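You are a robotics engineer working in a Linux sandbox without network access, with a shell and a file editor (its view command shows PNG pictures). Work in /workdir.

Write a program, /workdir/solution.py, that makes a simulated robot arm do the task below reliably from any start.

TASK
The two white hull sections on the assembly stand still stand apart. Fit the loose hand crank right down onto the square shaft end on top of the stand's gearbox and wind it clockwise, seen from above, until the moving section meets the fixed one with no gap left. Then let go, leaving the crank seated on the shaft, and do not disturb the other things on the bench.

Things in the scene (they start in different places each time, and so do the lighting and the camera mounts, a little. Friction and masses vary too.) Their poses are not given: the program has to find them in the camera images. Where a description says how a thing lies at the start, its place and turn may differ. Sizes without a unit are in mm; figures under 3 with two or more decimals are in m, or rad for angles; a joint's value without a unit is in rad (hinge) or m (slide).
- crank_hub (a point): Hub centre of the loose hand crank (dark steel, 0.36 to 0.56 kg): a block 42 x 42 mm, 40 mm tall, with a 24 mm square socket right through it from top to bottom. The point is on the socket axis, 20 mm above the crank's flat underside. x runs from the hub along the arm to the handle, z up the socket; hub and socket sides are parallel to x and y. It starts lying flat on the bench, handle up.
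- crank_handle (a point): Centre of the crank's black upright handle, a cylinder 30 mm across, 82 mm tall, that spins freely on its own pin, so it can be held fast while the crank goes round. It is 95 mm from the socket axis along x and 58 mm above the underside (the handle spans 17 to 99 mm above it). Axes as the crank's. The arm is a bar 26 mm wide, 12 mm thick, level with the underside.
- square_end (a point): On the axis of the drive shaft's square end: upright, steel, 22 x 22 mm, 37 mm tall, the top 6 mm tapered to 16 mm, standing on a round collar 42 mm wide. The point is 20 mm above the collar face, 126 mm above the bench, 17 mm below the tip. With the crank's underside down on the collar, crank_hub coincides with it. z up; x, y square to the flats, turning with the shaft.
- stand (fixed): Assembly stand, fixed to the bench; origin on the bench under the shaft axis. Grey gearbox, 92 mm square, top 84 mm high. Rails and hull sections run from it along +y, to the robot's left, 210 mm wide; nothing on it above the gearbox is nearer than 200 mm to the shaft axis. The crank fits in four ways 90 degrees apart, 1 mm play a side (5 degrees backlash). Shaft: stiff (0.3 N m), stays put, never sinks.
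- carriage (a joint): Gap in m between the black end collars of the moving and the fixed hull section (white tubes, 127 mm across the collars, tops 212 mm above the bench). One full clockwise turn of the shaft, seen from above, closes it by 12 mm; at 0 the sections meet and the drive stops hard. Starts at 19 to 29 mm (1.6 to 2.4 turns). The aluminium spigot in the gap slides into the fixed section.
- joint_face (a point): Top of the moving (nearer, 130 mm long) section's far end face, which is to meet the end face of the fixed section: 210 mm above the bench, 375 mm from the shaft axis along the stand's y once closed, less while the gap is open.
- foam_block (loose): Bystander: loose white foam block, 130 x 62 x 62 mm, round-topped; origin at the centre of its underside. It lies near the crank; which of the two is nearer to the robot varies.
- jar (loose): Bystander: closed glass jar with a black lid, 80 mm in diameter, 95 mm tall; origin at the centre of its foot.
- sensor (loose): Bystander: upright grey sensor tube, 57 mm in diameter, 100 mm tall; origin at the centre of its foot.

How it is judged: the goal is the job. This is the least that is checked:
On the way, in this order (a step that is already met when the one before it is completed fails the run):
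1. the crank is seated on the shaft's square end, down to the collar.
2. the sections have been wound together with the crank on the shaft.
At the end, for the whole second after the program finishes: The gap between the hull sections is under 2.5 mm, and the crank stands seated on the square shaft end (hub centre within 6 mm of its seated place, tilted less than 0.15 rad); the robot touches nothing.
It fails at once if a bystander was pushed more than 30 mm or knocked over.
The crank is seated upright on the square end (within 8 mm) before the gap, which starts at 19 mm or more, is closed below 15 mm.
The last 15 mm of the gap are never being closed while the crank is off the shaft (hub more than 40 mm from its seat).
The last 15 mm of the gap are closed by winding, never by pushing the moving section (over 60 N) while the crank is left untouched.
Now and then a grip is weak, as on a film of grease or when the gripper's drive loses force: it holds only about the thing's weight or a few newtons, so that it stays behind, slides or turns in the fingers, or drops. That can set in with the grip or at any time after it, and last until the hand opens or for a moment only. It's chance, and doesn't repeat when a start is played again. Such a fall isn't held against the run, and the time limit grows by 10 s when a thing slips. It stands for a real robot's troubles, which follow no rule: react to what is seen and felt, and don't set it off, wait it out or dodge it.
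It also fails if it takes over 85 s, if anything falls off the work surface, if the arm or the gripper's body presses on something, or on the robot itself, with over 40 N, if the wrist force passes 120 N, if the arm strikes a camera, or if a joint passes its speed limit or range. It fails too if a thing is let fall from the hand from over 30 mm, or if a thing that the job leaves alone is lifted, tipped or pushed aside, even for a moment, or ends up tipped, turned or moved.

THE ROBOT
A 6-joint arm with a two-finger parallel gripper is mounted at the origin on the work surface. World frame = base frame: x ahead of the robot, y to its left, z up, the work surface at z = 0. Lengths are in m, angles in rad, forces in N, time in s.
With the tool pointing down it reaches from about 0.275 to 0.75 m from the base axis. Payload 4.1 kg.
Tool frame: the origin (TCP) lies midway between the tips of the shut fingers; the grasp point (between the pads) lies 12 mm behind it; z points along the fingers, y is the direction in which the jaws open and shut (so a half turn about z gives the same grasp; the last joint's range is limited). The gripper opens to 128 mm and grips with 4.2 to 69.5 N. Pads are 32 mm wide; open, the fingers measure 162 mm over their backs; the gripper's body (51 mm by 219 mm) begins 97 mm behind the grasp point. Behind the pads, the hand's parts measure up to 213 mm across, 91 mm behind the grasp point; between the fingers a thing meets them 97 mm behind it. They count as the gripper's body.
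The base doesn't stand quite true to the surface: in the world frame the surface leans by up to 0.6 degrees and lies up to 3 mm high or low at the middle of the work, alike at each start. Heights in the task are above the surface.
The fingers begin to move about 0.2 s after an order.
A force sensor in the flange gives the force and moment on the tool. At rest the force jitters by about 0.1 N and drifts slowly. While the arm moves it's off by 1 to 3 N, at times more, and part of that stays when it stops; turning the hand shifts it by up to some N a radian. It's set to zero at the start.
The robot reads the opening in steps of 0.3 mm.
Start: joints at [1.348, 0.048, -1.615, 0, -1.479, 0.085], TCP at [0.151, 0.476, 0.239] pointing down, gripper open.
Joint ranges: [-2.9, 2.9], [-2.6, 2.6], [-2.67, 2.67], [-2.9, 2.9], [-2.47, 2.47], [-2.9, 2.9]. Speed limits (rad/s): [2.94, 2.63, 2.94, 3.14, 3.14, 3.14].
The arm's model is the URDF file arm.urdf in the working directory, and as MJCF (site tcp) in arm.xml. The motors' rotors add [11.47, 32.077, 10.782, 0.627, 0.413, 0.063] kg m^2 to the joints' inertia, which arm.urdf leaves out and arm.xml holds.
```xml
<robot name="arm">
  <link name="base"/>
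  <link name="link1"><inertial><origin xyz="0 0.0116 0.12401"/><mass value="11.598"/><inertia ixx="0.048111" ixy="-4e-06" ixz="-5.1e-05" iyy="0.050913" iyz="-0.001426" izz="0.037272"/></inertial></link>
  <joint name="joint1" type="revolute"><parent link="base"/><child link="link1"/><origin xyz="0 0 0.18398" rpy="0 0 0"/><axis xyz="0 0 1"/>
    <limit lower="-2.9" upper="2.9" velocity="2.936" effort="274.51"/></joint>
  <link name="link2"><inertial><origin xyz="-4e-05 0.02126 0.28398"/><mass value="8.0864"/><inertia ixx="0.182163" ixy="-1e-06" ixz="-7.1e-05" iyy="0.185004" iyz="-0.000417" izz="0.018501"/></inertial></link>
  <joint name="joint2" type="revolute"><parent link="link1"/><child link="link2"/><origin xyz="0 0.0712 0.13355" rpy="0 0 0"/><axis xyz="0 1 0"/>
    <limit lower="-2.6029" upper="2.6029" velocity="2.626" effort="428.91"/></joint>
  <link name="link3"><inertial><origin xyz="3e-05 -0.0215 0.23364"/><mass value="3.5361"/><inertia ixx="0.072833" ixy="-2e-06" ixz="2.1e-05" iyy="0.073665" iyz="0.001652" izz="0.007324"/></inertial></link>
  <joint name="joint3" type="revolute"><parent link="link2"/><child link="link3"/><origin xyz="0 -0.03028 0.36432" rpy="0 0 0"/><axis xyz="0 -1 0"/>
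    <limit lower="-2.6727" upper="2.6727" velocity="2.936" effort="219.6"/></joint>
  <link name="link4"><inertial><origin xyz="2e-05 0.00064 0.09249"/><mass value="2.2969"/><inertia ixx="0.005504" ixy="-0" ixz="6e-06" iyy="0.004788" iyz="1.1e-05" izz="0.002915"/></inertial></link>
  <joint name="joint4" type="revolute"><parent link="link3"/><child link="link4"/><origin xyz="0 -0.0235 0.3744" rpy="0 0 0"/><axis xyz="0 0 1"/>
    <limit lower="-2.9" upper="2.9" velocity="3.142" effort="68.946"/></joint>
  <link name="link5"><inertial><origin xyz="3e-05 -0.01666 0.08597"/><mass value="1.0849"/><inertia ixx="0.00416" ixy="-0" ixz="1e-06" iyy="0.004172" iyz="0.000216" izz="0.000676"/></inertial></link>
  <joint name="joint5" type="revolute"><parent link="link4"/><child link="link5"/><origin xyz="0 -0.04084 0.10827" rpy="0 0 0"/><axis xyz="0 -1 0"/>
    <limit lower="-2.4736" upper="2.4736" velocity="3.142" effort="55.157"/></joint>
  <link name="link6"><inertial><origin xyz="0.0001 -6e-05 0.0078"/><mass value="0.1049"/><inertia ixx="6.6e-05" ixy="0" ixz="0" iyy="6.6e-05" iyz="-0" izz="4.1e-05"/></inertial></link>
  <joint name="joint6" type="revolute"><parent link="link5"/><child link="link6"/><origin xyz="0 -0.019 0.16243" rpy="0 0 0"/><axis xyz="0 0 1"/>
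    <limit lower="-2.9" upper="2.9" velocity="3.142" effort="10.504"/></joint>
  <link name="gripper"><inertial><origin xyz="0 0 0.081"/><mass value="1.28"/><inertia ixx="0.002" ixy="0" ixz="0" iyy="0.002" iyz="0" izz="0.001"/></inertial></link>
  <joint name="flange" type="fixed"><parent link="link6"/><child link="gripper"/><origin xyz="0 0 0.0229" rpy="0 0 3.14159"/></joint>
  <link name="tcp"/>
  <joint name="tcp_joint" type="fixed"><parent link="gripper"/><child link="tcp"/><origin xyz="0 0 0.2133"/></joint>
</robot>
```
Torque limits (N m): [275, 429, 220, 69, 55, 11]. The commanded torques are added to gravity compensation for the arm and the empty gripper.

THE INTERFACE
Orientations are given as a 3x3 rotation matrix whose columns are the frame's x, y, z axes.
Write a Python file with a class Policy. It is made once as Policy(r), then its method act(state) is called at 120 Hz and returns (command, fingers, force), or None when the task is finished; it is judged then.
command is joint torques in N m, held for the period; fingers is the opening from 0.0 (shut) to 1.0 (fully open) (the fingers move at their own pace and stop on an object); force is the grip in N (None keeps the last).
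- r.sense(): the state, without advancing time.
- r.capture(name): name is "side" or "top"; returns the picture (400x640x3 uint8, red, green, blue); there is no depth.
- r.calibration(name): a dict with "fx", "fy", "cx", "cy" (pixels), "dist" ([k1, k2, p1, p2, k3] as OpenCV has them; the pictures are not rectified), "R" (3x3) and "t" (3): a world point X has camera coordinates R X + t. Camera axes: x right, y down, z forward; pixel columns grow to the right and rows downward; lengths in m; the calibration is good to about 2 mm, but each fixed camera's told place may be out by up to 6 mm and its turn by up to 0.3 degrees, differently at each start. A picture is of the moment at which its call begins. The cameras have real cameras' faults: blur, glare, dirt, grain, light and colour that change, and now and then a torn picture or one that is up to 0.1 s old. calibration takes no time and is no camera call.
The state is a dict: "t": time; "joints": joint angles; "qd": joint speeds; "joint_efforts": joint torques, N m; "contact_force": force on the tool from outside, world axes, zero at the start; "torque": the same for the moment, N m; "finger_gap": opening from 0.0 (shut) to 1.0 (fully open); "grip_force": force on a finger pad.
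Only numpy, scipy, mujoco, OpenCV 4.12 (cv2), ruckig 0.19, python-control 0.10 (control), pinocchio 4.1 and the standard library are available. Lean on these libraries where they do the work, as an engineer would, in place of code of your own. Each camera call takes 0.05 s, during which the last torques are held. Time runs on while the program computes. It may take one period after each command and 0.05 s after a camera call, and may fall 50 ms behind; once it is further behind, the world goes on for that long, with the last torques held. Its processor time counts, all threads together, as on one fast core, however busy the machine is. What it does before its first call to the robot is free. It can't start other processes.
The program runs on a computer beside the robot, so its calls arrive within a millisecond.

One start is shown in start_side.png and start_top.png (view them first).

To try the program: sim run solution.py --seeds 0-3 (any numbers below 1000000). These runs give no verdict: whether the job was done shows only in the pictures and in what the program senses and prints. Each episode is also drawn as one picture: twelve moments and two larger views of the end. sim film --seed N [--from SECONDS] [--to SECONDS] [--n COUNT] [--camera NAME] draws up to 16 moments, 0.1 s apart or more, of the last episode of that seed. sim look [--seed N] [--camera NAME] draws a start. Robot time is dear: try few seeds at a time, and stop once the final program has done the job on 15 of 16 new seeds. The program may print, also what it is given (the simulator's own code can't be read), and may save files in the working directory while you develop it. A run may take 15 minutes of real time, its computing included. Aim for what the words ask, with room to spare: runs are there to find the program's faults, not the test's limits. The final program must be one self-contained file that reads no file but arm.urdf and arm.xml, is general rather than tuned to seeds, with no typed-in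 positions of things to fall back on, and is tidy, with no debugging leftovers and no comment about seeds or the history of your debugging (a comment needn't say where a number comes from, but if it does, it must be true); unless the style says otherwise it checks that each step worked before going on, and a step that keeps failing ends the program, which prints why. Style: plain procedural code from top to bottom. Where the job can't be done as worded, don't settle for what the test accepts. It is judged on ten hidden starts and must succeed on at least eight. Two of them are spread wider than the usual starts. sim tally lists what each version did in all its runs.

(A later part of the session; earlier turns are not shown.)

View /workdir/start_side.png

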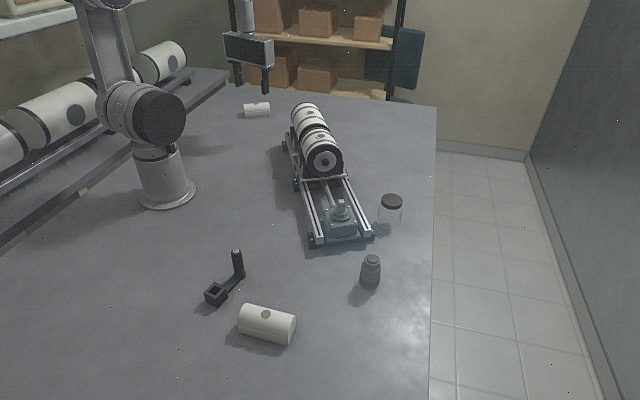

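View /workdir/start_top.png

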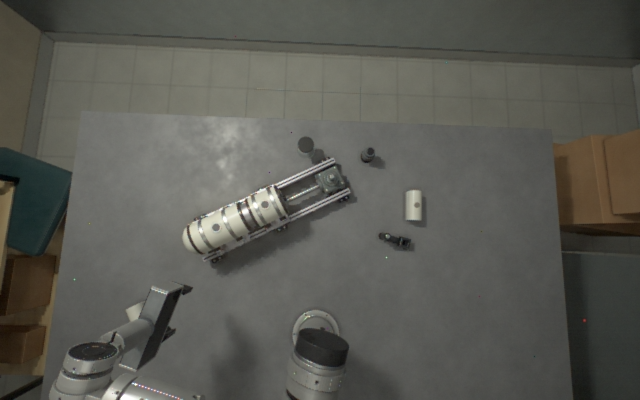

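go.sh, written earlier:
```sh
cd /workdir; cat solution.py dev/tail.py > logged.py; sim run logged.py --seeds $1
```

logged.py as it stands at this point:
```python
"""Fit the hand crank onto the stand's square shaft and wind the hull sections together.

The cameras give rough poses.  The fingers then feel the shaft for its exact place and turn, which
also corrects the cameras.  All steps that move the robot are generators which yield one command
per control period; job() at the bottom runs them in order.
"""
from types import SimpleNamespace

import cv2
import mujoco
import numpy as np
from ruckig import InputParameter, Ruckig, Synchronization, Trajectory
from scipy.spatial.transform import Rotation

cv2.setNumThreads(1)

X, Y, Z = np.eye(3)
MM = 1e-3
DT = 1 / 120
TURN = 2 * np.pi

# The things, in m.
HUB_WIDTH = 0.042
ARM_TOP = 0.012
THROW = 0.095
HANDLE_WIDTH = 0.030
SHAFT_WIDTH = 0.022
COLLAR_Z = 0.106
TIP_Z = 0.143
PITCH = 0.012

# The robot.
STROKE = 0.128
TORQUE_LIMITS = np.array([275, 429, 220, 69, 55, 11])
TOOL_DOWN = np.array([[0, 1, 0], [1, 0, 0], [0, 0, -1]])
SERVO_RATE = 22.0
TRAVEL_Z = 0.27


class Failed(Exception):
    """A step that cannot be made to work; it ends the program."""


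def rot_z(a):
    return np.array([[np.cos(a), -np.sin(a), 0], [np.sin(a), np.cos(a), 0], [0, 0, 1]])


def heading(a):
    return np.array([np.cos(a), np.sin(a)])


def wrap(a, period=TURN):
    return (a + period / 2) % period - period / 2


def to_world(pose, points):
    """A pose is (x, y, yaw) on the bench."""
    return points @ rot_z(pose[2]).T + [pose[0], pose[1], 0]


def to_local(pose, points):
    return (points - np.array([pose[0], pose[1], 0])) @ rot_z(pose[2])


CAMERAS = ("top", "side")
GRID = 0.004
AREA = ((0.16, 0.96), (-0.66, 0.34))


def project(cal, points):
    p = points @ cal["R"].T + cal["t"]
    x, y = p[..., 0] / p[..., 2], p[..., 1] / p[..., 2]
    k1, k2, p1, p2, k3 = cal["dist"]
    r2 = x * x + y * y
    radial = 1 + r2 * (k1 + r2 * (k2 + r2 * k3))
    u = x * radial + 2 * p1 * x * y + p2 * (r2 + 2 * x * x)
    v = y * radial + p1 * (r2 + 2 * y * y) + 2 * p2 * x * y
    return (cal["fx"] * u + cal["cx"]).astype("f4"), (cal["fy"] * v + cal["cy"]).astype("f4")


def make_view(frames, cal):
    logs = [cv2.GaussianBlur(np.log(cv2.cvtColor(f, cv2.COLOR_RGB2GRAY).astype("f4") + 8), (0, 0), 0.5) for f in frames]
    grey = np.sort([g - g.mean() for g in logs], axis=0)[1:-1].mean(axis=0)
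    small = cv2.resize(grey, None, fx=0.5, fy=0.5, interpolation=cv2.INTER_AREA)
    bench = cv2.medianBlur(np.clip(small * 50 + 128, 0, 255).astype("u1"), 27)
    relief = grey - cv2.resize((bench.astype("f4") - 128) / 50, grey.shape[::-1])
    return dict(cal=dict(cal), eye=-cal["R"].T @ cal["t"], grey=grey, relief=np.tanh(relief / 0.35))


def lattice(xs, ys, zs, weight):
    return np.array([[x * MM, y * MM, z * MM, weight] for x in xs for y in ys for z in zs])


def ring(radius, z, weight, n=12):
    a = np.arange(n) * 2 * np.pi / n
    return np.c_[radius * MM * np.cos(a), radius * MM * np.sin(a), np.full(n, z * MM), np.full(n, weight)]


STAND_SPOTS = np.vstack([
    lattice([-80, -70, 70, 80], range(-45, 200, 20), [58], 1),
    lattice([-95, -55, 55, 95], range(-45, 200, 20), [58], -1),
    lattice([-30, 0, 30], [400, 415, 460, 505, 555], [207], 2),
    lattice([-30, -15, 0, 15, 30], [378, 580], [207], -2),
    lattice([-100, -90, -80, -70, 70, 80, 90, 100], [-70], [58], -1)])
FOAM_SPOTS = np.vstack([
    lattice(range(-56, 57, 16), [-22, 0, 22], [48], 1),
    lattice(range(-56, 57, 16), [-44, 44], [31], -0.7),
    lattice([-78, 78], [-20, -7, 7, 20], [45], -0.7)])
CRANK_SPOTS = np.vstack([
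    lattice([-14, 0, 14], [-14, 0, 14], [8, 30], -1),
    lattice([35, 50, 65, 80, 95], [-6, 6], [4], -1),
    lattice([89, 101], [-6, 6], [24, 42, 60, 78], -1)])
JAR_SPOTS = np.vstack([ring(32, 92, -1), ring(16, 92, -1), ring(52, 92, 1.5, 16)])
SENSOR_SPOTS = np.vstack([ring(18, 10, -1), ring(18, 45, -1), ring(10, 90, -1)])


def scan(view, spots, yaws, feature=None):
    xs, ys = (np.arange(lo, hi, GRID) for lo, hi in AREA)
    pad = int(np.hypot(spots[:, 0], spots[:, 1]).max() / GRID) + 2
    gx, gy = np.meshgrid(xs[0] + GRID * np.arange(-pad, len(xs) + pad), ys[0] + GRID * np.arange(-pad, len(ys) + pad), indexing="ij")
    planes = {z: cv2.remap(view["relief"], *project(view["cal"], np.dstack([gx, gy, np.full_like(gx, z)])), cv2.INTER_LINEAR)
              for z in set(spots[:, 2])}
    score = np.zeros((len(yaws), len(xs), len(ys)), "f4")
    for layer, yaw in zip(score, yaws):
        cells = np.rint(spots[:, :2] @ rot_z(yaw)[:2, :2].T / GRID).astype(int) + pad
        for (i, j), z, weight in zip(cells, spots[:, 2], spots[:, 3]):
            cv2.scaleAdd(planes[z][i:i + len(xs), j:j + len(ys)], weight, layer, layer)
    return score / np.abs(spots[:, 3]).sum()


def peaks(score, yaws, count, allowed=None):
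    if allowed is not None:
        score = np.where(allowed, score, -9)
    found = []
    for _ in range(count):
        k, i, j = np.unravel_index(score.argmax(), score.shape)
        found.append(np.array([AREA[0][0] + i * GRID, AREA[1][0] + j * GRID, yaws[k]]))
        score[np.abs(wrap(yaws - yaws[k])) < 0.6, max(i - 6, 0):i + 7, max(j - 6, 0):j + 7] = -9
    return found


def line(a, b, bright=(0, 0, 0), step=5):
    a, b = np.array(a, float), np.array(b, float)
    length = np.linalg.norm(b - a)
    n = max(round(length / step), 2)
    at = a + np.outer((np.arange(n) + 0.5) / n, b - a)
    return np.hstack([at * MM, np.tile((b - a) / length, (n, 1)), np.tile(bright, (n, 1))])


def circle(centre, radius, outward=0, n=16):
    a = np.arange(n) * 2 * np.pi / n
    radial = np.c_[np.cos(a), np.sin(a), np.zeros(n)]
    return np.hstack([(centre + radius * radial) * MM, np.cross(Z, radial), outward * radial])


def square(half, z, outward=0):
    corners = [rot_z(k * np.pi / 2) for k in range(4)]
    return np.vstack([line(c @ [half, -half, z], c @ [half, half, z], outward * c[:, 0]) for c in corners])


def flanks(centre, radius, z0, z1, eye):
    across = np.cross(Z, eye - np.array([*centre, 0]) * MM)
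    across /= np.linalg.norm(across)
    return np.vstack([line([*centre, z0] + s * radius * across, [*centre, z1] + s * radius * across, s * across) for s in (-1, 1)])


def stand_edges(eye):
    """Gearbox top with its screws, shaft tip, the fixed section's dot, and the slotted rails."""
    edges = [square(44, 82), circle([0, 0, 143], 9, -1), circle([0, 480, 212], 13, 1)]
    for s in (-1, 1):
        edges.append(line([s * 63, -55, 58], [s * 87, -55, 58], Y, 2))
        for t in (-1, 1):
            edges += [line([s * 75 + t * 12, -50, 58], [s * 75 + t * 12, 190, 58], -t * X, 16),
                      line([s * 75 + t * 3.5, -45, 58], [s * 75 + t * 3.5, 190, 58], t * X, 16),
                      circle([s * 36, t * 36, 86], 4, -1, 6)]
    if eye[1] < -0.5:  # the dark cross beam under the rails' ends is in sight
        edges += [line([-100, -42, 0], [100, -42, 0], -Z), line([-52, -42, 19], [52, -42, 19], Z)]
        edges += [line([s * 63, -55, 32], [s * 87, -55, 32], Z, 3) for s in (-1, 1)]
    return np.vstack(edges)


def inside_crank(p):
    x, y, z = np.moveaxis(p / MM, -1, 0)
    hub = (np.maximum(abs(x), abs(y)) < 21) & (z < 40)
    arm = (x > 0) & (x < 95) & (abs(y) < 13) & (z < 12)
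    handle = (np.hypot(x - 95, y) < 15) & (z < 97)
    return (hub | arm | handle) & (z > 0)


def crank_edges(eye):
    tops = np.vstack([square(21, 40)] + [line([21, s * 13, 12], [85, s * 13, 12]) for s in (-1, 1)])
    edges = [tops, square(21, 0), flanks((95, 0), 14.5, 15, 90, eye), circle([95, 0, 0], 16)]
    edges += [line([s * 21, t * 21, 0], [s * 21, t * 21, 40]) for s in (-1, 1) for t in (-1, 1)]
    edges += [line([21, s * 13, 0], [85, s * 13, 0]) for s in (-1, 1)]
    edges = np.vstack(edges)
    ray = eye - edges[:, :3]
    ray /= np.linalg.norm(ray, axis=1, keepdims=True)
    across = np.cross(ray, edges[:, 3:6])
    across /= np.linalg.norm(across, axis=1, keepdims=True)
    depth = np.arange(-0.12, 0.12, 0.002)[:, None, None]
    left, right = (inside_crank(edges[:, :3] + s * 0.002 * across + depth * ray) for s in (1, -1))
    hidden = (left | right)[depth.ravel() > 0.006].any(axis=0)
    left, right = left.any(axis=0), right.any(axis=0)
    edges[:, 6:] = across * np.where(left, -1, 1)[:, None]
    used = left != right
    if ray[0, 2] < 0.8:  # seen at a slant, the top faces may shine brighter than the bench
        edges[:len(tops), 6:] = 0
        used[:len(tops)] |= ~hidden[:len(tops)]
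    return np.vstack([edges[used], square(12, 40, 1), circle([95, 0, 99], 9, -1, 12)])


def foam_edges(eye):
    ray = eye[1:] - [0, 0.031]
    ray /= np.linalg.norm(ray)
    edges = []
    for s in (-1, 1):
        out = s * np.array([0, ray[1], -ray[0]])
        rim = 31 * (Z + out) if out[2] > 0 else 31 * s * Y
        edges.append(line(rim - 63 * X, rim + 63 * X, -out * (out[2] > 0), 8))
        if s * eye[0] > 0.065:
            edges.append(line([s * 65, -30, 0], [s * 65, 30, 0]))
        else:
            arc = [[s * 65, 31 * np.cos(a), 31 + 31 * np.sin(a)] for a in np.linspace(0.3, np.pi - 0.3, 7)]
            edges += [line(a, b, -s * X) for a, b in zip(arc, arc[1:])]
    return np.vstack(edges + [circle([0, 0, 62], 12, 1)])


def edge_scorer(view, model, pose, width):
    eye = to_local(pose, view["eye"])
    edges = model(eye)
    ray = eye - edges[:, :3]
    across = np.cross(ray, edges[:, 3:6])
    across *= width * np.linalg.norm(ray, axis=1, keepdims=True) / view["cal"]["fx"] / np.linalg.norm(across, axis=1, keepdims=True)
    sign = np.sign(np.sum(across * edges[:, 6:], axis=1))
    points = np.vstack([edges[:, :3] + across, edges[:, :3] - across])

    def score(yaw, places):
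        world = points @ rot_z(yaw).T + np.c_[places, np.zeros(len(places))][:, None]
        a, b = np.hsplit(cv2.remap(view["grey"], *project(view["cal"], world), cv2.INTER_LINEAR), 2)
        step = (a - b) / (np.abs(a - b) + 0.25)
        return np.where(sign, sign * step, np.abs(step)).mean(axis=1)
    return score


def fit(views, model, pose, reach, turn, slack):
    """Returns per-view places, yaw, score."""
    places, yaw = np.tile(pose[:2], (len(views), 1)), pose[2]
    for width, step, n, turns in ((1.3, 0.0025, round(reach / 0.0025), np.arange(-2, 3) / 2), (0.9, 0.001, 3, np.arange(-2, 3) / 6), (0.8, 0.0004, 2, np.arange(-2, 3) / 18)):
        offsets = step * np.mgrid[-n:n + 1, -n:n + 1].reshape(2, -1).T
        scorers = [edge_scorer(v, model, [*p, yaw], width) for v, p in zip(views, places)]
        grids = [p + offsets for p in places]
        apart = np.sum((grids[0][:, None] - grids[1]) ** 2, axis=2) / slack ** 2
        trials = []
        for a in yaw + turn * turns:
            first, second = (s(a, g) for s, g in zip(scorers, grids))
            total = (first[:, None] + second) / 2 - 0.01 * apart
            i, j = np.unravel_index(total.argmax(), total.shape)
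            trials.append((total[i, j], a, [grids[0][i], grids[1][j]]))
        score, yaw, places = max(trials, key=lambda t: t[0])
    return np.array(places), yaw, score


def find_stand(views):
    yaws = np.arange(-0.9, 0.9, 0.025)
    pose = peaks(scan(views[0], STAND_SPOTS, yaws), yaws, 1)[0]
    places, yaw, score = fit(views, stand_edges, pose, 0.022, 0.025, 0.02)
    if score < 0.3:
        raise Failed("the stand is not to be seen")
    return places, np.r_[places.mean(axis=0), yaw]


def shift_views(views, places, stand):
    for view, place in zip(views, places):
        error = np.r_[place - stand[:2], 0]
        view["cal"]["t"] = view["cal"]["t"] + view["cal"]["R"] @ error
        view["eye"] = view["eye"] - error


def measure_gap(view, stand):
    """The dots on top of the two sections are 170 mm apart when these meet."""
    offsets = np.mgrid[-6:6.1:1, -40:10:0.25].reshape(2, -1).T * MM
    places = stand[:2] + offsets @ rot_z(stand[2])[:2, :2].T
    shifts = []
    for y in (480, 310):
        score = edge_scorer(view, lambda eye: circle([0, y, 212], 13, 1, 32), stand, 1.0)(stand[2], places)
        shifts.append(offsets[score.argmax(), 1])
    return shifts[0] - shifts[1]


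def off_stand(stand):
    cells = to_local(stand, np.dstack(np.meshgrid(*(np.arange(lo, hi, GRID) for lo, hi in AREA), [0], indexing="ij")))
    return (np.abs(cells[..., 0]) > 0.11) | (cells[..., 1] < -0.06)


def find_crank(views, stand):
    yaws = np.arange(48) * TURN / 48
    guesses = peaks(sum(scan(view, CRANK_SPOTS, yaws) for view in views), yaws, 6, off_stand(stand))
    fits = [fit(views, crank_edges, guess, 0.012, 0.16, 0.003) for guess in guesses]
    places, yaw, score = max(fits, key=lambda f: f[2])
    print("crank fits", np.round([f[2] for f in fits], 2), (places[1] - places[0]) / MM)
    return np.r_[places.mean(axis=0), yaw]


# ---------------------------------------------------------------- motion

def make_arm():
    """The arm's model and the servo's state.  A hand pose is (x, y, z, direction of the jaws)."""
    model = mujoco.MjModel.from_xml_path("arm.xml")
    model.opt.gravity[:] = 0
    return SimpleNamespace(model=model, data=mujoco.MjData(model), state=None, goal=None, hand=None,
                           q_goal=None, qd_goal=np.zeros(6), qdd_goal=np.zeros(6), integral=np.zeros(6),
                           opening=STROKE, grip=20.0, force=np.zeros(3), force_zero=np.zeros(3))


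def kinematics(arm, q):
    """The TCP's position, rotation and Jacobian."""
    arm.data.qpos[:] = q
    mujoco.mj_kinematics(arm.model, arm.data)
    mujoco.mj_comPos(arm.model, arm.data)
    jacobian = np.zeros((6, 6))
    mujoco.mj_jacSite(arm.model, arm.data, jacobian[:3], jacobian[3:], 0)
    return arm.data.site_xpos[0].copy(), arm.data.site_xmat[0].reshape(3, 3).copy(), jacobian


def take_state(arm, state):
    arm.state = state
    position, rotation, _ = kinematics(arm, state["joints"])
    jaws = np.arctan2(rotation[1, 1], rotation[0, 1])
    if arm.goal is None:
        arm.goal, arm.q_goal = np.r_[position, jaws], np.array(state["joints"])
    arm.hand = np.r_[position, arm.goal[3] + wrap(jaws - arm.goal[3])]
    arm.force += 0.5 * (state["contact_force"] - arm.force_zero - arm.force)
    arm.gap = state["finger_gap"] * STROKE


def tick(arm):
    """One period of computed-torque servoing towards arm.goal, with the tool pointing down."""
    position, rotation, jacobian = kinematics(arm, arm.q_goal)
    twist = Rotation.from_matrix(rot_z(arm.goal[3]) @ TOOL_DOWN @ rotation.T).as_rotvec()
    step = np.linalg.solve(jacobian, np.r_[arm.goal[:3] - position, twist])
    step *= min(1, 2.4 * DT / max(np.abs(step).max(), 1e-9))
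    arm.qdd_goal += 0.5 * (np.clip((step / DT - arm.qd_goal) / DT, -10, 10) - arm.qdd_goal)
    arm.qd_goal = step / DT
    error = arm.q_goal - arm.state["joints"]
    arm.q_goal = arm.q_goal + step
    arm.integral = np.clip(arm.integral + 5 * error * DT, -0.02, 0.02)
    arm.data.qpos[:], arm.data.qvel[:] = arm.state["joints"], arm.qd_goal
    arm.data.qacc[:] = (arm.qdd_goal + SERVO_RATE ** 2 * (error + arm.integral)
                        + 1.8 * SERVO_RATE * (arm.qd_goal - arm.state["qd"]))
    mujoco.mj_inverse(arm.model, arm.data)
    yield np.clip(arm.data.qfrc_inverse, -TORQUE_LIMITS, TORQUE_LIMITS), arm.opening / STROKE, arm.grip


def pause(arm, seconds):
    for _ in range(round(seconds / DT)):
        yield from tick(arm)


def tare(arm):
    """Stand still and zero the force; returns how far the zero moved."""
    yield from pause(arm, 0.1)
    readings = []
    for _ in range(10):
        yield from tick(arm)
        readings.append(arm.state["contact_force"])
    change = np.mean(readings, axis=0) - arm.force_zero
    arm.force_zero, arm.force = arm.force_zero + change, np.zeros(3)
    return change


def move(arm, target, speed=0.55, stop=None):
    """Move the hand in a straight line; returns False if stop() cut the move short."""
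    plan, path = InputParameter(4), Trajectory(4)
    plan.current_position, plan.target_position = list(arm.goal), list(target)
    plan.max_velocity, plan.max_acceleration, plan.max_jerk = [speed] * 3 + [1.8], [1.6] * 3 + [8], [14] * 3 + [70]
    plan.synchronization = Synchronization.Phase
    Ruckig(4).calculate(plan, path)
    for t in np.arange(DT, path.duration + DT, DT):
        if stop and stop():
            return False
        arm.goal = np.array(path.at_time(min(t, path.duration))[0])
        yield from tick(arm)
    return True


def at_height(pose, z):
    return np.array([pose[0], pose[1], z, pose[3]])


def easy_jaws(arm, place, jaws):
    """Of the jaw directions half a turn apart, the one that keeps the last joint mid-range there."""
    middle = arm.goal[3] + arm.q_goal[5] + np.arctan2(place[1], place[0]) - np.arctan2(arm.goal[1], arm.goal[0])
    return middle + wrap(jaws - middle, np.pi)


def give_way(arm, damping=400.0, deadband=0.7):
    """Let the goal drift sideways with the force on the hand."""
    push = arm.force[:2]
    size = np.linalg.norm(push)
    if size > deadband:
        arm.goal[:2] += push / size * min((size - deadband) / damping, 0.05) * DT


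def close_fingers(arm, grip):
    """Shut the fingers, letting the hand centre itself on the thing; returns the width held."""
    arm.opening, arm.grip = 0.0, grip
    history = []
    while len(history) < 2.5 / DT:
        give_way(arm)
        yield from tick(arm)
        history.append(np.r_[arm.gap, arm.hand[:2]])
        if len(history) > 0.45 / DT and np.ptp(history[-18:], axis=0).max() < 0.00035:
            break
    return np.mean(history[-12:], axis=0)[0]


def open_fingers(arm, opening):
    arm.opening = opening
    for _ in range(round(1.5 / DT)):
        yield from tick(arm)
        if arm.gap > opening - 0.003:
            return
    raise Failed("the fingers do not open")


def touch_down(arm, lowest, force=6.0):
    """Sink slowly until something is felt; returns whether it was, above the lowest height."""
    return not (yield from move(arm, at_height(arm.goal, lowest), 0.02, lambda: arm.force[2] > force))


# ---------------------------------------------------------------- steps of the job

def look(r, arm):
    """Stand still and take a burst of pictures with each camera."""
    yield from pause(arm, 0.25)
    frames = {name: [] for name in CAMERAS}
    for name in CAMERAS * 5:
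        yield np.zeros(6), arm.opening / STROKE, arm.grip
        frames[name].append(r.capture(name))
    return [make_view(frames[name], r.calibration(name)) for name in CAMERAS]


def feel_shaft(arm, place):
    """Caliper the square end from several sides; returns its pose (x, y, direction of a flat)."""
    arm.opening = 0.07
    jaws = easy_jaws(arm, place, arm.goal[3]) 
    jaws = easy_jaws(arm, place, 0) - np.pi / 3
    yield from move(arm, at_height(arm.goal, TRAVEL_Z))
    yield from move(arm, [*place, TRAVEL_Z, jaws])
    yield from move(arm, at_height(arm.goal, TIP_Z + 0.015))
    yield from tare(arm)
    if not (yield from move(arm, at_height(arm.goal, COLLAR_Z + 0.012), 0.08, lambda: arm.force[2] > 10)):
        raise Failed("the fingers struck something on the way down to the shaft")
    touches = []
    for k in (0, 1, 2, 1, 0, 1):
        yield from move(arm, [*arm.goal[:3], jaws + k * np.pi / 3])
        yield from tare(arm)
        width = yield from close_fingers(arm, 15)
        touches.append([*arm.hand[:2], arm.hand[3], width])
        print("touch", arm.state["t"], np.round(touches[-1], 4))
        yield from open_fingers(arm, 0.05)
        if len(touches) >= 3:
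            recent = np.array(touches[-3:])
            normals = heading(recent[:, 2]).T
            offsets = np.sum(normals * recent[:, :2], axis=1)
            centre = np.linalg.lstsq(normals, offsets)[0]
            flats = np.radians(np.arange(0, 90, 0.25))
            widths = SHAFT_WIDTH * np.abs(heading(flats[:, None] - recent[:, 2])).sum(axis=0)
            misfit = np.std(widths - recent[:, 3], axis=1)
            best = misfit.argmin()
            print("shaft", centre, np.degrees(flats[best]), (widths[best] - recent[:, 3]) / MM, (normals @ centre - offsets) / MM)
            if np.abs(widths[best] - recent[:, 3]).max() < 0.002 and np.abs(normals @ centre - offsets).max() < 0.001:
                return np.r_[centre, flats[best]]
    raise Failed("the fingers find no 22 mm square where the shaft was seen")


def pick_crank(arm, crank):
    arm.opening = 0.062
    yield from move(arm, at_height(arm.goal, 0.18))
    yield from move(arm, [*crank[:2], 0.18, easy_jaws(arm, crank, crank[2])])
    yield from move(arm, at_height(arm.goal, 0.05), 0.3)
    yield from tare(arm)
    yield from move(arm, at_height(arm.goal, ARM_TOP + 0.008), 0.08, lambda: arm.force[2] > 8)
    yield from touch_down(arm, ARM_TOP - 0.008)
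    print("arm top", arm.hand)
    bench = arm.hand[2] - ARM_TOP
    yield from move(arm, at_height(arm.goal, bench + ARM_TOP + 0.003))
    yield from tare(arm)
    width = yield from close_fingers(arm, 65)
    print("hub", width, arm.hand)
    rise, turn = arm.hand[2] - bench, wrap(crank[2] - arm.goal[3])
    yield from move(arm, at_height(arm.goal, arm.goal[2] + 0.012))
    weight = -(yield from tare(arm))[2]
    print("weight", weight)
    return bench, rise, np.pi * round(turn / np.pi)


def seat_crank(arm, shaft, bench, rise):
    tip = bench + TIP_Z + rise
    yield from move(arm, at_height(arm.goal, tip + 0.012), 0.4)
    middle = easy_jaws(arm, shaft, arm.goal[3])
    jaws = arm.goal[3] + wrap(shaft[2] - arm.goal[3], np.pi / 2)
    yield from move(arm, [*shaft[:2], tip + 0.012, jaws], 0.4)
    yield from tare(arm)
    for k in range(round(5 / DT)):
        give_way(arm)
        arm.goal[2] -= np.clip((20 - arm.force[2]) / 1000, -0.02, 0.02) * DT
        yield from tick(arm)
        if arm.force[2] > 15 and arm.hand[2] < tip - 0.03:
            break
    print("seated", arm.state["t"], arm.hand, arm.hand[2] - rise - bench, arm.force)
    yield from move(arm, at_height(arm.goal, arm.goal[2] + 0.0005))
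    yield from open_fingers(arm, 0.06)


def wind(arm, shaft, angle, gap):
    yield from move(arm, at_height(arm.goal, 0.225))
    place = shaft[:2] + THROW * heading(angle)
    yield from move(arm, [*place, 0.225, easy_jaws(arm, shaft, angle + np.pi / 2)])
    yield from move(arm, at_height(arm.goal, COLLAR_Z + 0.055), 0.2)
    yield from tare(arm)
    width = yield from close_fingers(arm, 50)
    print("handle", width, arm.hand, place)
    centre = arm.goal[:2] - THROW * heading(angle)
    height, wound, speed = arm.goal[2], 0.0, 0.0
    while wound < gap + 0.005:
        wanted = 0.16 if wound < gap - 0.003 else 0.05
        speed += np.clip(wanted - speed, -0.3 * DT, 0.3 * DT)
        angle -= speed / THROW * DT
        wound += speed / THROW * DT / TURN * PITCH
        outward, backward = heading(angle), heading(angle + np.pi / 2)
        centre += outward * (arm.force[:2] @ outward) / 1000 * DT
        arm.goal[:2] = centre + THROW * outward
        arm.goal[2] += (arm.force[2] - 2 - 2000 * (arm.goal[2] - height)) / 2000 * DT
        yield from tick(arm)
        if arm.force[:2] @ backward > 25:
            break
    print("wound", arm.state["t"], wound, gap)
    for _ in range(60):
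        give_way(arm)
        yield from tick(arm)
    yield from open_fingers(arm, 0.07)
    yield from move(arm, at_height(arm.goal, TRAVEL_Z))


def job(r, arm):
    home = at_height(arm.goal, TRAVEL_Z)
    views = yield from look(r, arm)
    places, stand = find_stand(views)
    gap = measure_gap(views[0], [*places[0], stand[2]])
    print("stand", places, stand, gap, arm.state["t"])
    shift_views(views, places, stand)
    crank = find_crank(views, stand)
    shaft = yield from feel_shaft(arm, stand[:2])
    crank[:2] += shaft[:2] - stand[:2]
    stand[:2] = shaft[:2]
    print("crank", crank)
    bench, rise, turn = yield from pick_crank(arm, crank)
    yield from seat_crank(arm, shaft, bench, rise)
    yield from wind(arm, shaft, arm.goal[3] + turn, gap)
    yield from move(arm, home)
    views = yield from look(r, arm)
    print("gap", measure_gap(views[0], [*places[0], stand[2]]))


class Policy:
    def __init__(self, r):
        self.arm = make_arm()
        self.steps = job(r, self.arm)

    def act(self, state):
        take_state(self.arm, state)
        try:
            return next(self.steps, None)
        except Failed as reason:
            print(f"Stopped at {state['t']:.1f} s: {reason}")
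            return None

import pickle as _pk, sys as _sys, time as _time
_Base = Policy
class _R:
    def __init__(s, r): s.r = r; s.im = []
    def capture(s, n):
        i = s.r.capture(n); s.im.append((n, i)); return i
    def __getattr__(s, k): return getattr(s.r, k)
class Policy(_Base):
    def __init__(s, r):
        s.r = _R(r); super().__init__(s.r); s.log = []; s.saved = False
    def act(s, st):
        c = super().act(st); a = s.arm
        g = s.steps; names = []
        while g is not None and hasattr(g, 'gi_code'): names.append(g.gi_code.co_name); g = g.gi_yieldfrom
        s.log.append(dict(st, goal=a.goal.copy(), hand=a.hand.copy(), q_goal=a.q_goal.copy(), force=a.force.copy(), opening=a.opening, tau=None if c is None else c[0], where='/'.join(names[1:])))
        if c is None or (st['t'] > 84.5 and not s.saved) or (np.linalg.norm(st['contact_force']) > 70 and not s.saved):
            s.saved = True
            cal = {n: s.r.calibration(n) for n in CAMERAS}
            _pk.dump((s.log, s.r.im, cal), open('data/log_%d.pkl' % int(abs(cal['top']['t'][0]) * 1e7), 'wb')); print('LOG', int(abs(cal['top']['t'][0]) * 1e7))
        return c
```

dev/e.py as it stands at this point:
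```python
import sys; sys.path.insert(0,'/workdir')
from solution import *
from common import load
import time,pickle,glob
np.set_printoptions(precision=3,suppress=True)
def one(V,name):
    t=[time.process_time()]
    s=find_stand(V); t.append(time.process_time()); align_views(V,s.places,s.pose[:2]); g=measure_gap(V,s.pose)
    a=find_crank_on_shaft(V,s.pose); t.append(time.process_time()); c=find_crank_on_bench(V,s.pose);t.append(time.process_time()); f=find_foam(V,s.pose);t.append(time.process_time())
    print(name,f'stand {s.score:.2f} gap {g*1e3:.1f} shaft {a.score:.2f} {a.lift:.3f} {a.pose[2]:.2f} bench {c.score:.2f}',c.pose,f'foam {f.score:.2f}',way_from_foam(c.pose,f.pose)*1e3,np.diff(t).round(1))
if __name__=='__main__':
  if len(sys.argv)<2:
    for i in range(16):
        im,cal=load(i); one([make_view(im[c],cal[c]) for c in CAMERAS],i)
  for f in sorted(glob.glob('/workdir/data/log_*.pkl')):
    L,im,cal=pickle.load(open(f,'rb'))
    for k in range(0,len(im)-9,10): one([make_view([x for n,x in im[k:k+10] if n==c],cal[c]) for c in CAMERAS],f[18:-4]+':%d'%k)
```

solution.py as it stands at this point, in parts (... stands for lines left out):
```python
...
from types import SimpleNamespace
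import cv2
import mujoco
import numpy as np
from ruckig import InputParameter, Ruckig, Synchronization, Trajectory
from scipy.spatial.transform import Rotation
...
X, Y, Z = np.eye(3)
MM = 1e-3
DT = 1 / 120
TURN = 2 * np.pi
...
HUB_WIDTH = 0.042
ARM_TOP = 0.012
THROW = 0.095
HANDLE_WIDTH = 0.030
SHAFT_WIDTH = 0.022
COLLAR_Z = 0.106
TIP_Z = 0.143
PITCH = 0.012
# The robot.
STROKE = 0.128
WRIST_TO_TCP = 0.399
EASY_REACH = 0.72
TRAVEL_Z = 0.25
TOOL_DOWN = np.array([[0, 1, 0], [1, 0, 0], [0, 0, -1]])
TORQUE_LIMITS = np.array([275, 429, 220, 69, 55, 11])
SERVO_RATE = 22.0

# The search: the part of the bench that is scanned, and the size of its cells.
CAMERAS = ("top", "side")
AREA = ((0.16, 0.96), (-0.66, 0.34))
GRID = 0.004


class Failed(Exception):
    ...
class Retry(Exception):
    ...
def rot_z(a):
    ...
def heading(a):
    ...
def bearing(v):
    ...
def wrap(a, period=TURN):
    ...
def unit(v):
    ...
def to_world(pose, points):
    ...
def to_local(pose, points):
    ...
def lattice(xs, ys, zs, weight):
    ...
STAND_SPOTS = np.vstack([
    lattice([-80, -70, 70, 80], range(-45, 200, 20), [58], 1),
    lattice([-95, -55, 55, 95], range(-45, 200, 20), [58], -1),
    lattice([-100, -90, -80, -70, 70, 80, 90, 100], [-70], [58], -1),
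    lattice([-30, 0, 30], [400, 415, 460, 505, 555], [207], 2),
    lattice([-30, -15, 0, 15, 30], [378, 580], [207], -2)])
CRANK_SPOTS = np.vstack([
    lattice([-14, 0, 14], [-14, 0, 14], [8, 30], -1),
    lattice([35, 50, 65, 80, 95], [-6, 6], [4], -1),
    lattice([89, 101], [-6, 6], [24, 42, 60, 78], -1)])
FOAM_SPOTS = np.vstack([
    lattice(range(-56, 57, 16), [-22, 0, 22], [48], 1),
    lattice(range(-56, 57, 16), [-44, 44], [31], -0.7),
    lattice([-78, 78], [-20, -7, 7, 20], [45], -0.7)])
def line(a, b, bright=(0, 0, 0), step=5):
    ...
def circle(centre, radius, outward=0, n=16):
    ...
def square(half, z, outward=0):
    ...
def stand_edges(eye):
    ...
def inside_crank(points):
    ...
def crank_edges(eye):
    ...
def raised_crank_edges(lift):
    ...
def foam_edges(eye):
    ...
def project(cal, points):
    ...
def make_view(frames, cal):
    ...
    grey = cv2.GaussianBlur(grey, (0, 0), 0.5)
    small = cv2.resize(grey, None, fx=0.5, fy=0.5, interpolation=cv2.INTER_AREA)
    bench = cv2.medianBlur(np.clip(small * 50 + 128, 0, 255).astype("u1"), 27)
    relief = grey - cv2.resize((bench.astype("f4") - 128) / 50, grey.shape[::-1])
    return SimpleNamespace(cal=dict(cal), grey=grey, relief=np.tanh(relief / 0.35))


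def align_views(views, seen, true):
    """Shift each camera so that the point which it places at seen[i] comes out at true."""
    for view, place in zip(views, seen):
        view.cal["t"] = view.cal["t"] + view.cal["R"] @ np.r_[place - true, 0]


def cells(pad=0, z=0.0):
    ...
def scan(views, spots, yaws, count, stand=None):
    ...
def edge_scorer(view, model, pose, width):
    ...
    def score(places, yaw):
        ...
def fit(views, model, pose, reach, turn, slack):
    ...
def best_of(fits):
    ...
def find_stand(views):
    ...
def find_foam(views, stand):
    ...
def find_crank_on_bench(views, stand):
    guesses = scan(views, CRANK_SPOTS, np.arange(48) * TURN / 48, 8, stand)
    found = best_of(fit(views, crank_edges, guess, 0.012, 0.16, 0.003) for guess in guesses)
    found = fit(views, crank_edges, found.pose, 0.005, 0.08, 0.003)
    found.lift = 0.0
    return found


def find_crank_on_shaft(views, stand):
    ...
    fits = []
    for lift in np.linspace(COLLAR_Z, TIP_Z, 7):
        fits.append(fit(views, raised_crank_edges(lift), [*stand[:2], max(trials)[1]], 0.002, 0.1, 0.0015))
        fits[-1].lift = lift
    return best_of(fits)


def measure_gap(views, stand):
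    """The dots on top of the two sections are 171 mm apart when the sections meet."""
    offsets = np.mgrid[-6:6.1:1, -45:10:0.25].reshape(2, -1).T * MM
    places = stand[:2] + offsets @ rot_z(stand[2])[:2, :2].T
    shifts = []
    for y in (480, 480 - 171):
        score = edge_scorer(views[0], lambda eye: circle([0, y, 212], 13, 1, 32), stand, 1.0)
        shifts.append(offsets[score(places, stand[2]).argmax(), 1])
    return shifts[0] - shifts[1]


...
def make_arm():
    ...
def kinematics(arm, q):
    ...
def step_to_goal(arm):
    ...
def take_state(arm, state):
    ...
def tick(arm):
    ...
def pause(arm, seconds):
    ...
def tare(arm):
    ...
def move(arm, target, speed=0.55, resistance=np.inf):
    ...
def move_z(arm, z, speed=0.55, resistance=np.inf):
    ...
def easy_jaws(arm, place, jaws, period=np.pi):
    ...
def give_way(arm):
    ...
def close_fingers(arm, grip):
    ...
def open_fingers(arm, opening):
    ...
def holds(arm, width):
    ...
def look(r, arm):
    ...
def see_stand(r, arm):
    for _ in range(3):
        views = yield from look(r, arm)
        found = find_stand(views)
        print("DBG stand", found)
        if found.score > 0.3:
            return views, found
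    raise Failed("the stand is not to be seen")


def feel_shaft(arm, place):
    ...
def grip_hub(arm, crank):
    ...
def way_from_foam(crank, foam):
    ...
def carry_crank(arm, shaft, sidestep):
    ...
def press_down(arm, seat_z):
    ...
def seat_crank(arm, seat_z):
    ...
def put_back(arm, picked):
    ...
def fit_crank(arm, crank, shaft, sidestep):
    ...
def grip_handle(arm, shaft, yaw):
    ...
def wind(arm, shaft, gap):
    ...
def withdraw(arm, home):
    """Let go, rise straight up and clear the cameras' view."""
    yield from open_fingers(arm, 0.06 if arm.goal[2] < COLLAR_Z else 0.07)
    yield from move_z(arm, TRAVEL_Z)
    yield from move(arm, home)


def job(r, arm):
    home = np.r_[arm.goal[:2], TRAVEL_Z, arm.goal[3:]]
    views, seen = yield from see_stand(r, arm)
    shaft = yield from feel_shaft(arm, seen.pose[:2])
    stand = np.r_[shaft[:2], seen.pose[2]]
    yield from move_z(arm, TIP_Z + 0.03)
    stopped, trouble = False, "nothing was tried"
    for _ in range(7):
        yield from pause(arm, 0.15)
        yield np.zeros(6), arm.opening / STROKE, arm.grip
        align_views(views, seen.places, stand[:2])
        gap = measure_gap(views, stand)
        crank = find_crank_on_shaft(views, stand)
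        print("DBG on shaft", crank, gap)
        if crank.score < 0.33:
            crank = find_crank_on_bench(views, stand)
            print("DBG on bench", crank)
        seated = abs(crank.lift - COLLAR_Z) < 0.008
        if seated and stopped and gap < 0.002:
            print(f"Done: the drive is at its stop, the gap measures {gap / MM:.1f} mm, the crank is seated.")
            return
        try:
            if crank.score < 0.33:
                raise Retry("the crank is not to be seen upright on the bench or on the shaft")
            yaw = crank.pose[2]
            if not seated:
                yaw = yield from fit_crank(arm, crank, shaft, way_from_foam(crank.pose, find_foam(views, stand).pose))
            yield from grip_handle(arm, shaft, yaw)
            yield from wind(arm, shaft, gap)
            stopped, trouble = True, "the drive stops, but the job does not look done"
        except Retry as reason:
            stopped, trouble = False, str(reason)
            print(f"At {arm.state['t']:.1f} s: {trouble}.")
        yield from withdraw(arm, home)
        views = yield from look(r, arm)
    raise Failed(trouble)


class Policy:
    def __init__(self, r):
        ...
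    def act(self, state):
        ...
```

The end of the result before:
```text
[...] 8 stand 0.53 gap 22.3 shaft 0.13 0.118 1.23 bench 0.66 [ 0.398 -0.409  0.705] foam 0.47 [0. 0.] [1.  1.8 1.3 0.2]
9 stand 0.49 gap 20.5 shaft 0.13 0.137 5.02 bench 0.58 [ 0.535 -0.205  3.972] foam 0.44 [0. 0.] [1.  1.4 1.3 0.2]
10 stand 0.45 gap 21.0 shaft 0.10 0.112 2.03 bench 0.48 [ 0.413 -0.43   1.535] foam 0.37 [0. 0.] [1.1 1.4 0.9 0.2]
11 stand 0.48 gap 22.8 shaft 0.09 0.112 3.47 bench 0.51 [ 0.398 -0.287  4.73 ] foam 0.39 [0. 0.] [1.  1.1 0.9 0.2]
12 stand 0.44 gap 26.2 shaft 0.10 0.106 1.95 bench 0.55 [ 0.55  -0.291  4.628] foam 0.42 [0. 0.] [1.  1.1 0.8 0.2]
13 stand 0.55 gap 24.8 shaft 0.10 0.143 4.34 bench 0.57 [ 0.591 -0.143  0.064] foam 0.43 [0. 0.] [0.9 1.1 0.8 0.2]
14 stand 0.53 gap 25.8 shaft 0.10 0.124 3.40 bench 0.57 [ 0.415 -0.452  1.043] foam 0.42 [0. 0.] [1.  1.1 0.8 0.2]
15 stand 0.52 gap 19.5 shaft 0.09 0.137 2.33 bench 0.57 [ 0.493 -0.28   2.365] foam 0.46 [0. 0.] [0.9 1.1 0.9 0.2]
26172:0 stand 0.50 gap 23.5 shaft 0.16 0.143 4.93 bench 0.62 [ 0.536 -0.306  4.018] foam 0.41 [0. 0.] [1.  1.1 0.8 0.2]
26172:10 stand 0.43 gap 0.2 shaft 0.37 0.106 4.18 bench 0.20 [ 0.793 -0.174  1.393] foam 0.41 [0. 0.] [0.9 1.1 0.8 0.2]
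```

```bash
cd /workdir; python - <<'E'
s=open('solution.py').read()
a=s.index('def job('); b=s.index('class Policy')
s=s[:a]+'''def job(r, arm):
    home = np.r_[arm.goal[:2], TRAVEL_Z, arm.goal[3:]]
    views, stand = yield from see_stand(r, arm)
    shaft, stops = None, 0
    for _ in range(ATTEMPTS):
        align_views(views, stand)
        crank, gap = find_crank(views, stand.pose), measure_gap(views, stand.pose)
        seated = crank is not None and abs(crank.lift - COLLAR_Z) < 0.008
        print("DBG gap", gap)
        if seated and stops and gap < 0.002:
            print(f"Done: the drive is at its stop, the gap measures {gap / MM:.1f} mm and the crank is seated.")
            return
        if stops > 1:
            raise Failed("the drive stops hard, but the cameras do not confirm that the job is done")
        try:
            if crank is None:
                raise Retry("the crank is not to be seen upright on the bench or on the shaft")
            sidestep = way_from_foam(crank.pose, find_foam(views, stand.pose).pose)
            if shaft is None:
                shaft = yield from feel_shaft(arm, stand.pose[:2])
            crank.pose[:2] += shaft[:2] - stand.pose[:2]
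            yaw = crank.pose[2] if seated else (yield from fit_crank(arm, crank, shaft, sidestep))
            yield from grip_handle(arm, shaft, yaw)
            yield from wind(arm, shaft, gap)
            stops += 1
        except Retry as reason:
            print(f"At {arm.state['t']:.1f} s: {reason}.")
        yield from withdraw(arm, home)
        views = yield from look(r, arm)
    raise Failed(f"the job is not done after {ATTEMPTS} attempts")


'''+s[b:]
a=s.index('def align_views'); b=s.index('def cells')
s=s[:a]+'''def align_views(views, stand):
    """Shift each camera so that both agree on the stand's place."""
    for view, place in zip(views, stand.places):
        view.cal["t"] = view.cal["t"] + view.cal["R"] @ np.r_[place - stand.pose[:2], 0]


'''+s[b:]
s=s.replace('''    found = fit(views, crank_edges, found.pose, 0.005, 0.08, 0.003)
''','''    for turn in (0.12, 0.06):
        found = best_of([found, fit(views, crank_edges, found.pose, 0.008, turn, 0.003)])
''')
s=s.replace('''def measure_gap''','''def find_crank(views, stand):
    """The upright crank, or None; against the stand's clutter it scores less than on the bench."""
    fits = ((find_crank_on_bench(views, stand), 0.36), (find_crank_on_shaft(views, stand), 0.22))
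    print("DBG crank", [(round(float(f.score), 2), f.pose.round(3), round(float(f.lift), 3)) for f, _ in fits])
    good = [found for found, least in fits if found.score > least]
    return best_of(good) if good else None


def measure_gap''')
s=s.replace("SERVO_RATE = 22.0\n","SERVO_RATE = 22.0\nATTEMPTS = 7\n").replace('print("DBG stand", found)','print("DBG stand", found.pose.round(3), round(found.score, 2))')
open('solution.py','w').write(s)
E
sed -i 's/align_views(V,s.places,s.pose\[:2\])/align_views(V,s)/' dev/e.py
sed -i '1a import numpy; numpy.set_printoptions(precision=3, suppress=True, linewidth=200)' dev/tail.py
time bash dev/go.sh 1-4
```

```text
seed 1: ran (41.9 s, 2.77 s of it while the program computed)
  peaks (forces smoothed over 0.04 s; joint_speed as a share of its limit): {'wrist_N': 22.85, 'joint_speed': 0.59}
  printed:
    DBG stand [ 0.465  0.09  -0.029] 0.47
    DBG crank [(0.51, array([ 0.603, -0.281,  3.281]), 0.0), (0.17, array([0.469, 0.084, 1.435]), 0.118)]
    DBG gap 0.023
    DBG shaft [ 2.403 -1.624] 84.0 [28.204 29.343 23.361] [0.82  1.376 0.827] [-0.018  0.018 -0.018]
    DBG arm top [ 0.605 -0.282  0.01  -3.002  0.   ]
    DBG weight 2.776326598505196 [ 0.001 -0.006] 0.041593525291828796
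    DBG press 22.5917 True [ -0.     -0.02  -64.597   1.143] 3.9025236239885603
    DBG handle 0.02905849027237354 [-0.     0.078] 0.0
    DBG wound 35.725 0.023039772156539594 0.023
    DBG crank [(0.22, array([0.567, 0.068, 3.546]), 0.0), (0.26, array([0.461, 0.088, 3.775]), 0.106)]
    DBG gap 0.0005
    Done: the drive is at its stop, the gap measures 0.5 mm and the crank is seated.
    LOG 240600
seed 2: stopped at 41.60 s: the force at the wrist passed 120 N (41.6 s, 2.73 s of it while the program computed)
  peaks (forces smoothed over 0.04 s; joint_speed as a share of its limit): {'wrist_N': 154.26, 'joint_speed': 0.74}
  printed:
    DBG stand [ 0.516 -0.12   0.146] 0.57
    DBG crank [(0.59, array([ 0.343, -0.313,  1.062]), 0.0), (0.15, array([ 0.514, -0.126,  3.445]), 0.131)]
    DBG gap 0.02075
    DBG shaft [-6.389 -1.724] 22.25 [27.634 29.628 23.646] [1.035 1.249 1.075] [ 0.019 -0.019  0.019]
    DBG arm top [ 0.336 -0.315  0.01  -2.08   0.   ]
    DBG weight 3.6286183082962085 [0. 0.] 0.041593525291828796
    DBG press 22.1333 True [  0.179  -0.501 -66.451   0.02 ] 2.048642084104338
    DBG handle 0.02905849027237354 [0.107 0.083] 0.0
    DBG wound 33.9083 0.02066920116206569 0.02075
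    DBG crank [(0.37, array([0.368, 0.143, 5.087]), 0.0), (0.34, array([ 0.513, -0.118,  2.34 ]), 0.106)]
    DBG gap 0.00075
    At 41.1 s: the fingers struck something on the way down to the hub.
    LOG 118227
seed 3: ran (66.22 s, 3.87 s of it while the program computed)
  peaks (forces smoothed over 0.04 s; joint_speed as a share of its limit): {'wrist_N': 25.92, 'joint_speed': 0.61}
  printed:
    DBG stand [ 0.627 -0.161 -0.033] 0.53
    DBG crank [(0.63, array([ 0.574, -0.389,  3.774]), 0.0), (0.16, array([ 0.621, -0.167,  3.03 ]), 0.118)]
    DBG gap 0.02575
    DBG shaft [-3.032  3.267] 5.25 [22.791 29.343 28.204] [1.049 1.308 1.008] [-0.002  0.002 -0.002]
    DBG arm top [ 0.571 -0.386  0.009 -2.509  0.   ]
    DBG weight 1.8442532231924695 [0. 0.] 0.041593525291828796
    At 17.5 s: the crank did not come up with the hand.
    DBG crank [(0.63, array([ 0.574, -0.389,  3.772]), 0.0), (0.16, array([ 0.621, -0.166,  3.03 ]), 0.118)]
    DBG gap 0.02575
    DBG arm top [ 0.571 -0.386  0.009 -2.511  0.   ]
    DBG weight 1.8149847384871323 [0. 0.] 0.041593525291828796
    At 29.3 s: the crank did not come up with the hand.
    DBG crank [(0.63, array([ 0.574, -0.389,  3.775]), 0.0), (0.16, array([ 0.621, -0.165,  3.03 ]), 0.118)]
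    DBG gap 0.02575
    DBG arm top [ 0.571 -0.386  0.009 -2.508  0.   ]
    DBG weight 3.7385068528176904 [0. 0.] 0.041593525291828796
    DBG press 45.6 True [ -0.022  -0.052 -65.915   0.978] 2.5846072140801453
    DBG handle 0.02905849027237354 [ 0.005 -0.016] 0.04774828071621905
    DBG wound 60.0417 0.02652442775265663 0.02575
    DBG crank [(0.31, array([0.525, 0.109, 4.93 ]), 0.0), (0.34, array([ 0.626, -0.158,  2.171]), 0.106)]
    DBG gap -0.00025
    Done: the drive is at its stop, the gap measures -0.2 mm and the crank is seated.
    LOG 120579
seed 4: ran (43.83 s, 2.52 s of it while the program computed)
  peaks (forces smoothed over 0.04 s; joint_speed as a share of its limit): {'wrist_N': 22.54, 'joint_speed': 0.59}
  printed:
    DBG stand [ 0.571 -0.045  0.053] 0.5
    DBG crank [(0.59, array([ 0.524, -0.307,  2.843]), 0.0), (0.12, array([ 0.574, -0.039,  5.927]), 0.112)]
    DBG gap 0.021500000000000002
    DBG shaft [4.246 0.541] 9.25 [29.628 27.349 24.215] [1.313 0.972 0.968] [-0.006  0.006 -0.006]
    DBG arm top [ 0.528 -0.307  0.01  -3.44   0.   ]
    DBG weight 3.1468625718579086 [ 0.006 -0.001] 0.041593525291828796
    DBG press 23.4333 True [ -0.106   0.844 -65.735   0.115] 2.765257355905146
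    DBG handle 0.02905849027237354 [ 0.029 -0.033] 0.0
    DBG wound 37.65 0.023416718074388543 0.021500000000000002
    DBG crank [(0.24, array([ 0.531, -0.082,  0.182]), 0.0), (0.33, array([ 0.569, -0.048,  3.829]), 0.106)]
    DBG gap -0.0017499999999999998
    Done: the drive is at its stop, the gap measures -1.7 mm and the crank is seated.
    LOG 150818
seed 1 drawn, picture: /workdir/pics/film_21_1.png
seed 2 drawn, picture: /workdir/pics/film_21_2.png
seed 3 drawn, picture: /workdir/pics/film_21_3.png
seed 4 drawn, picture: /workdir/pics/film_21_4.png
4 run

real	1m45.752s
user	0m0.031s
sys	0m0.030s
```

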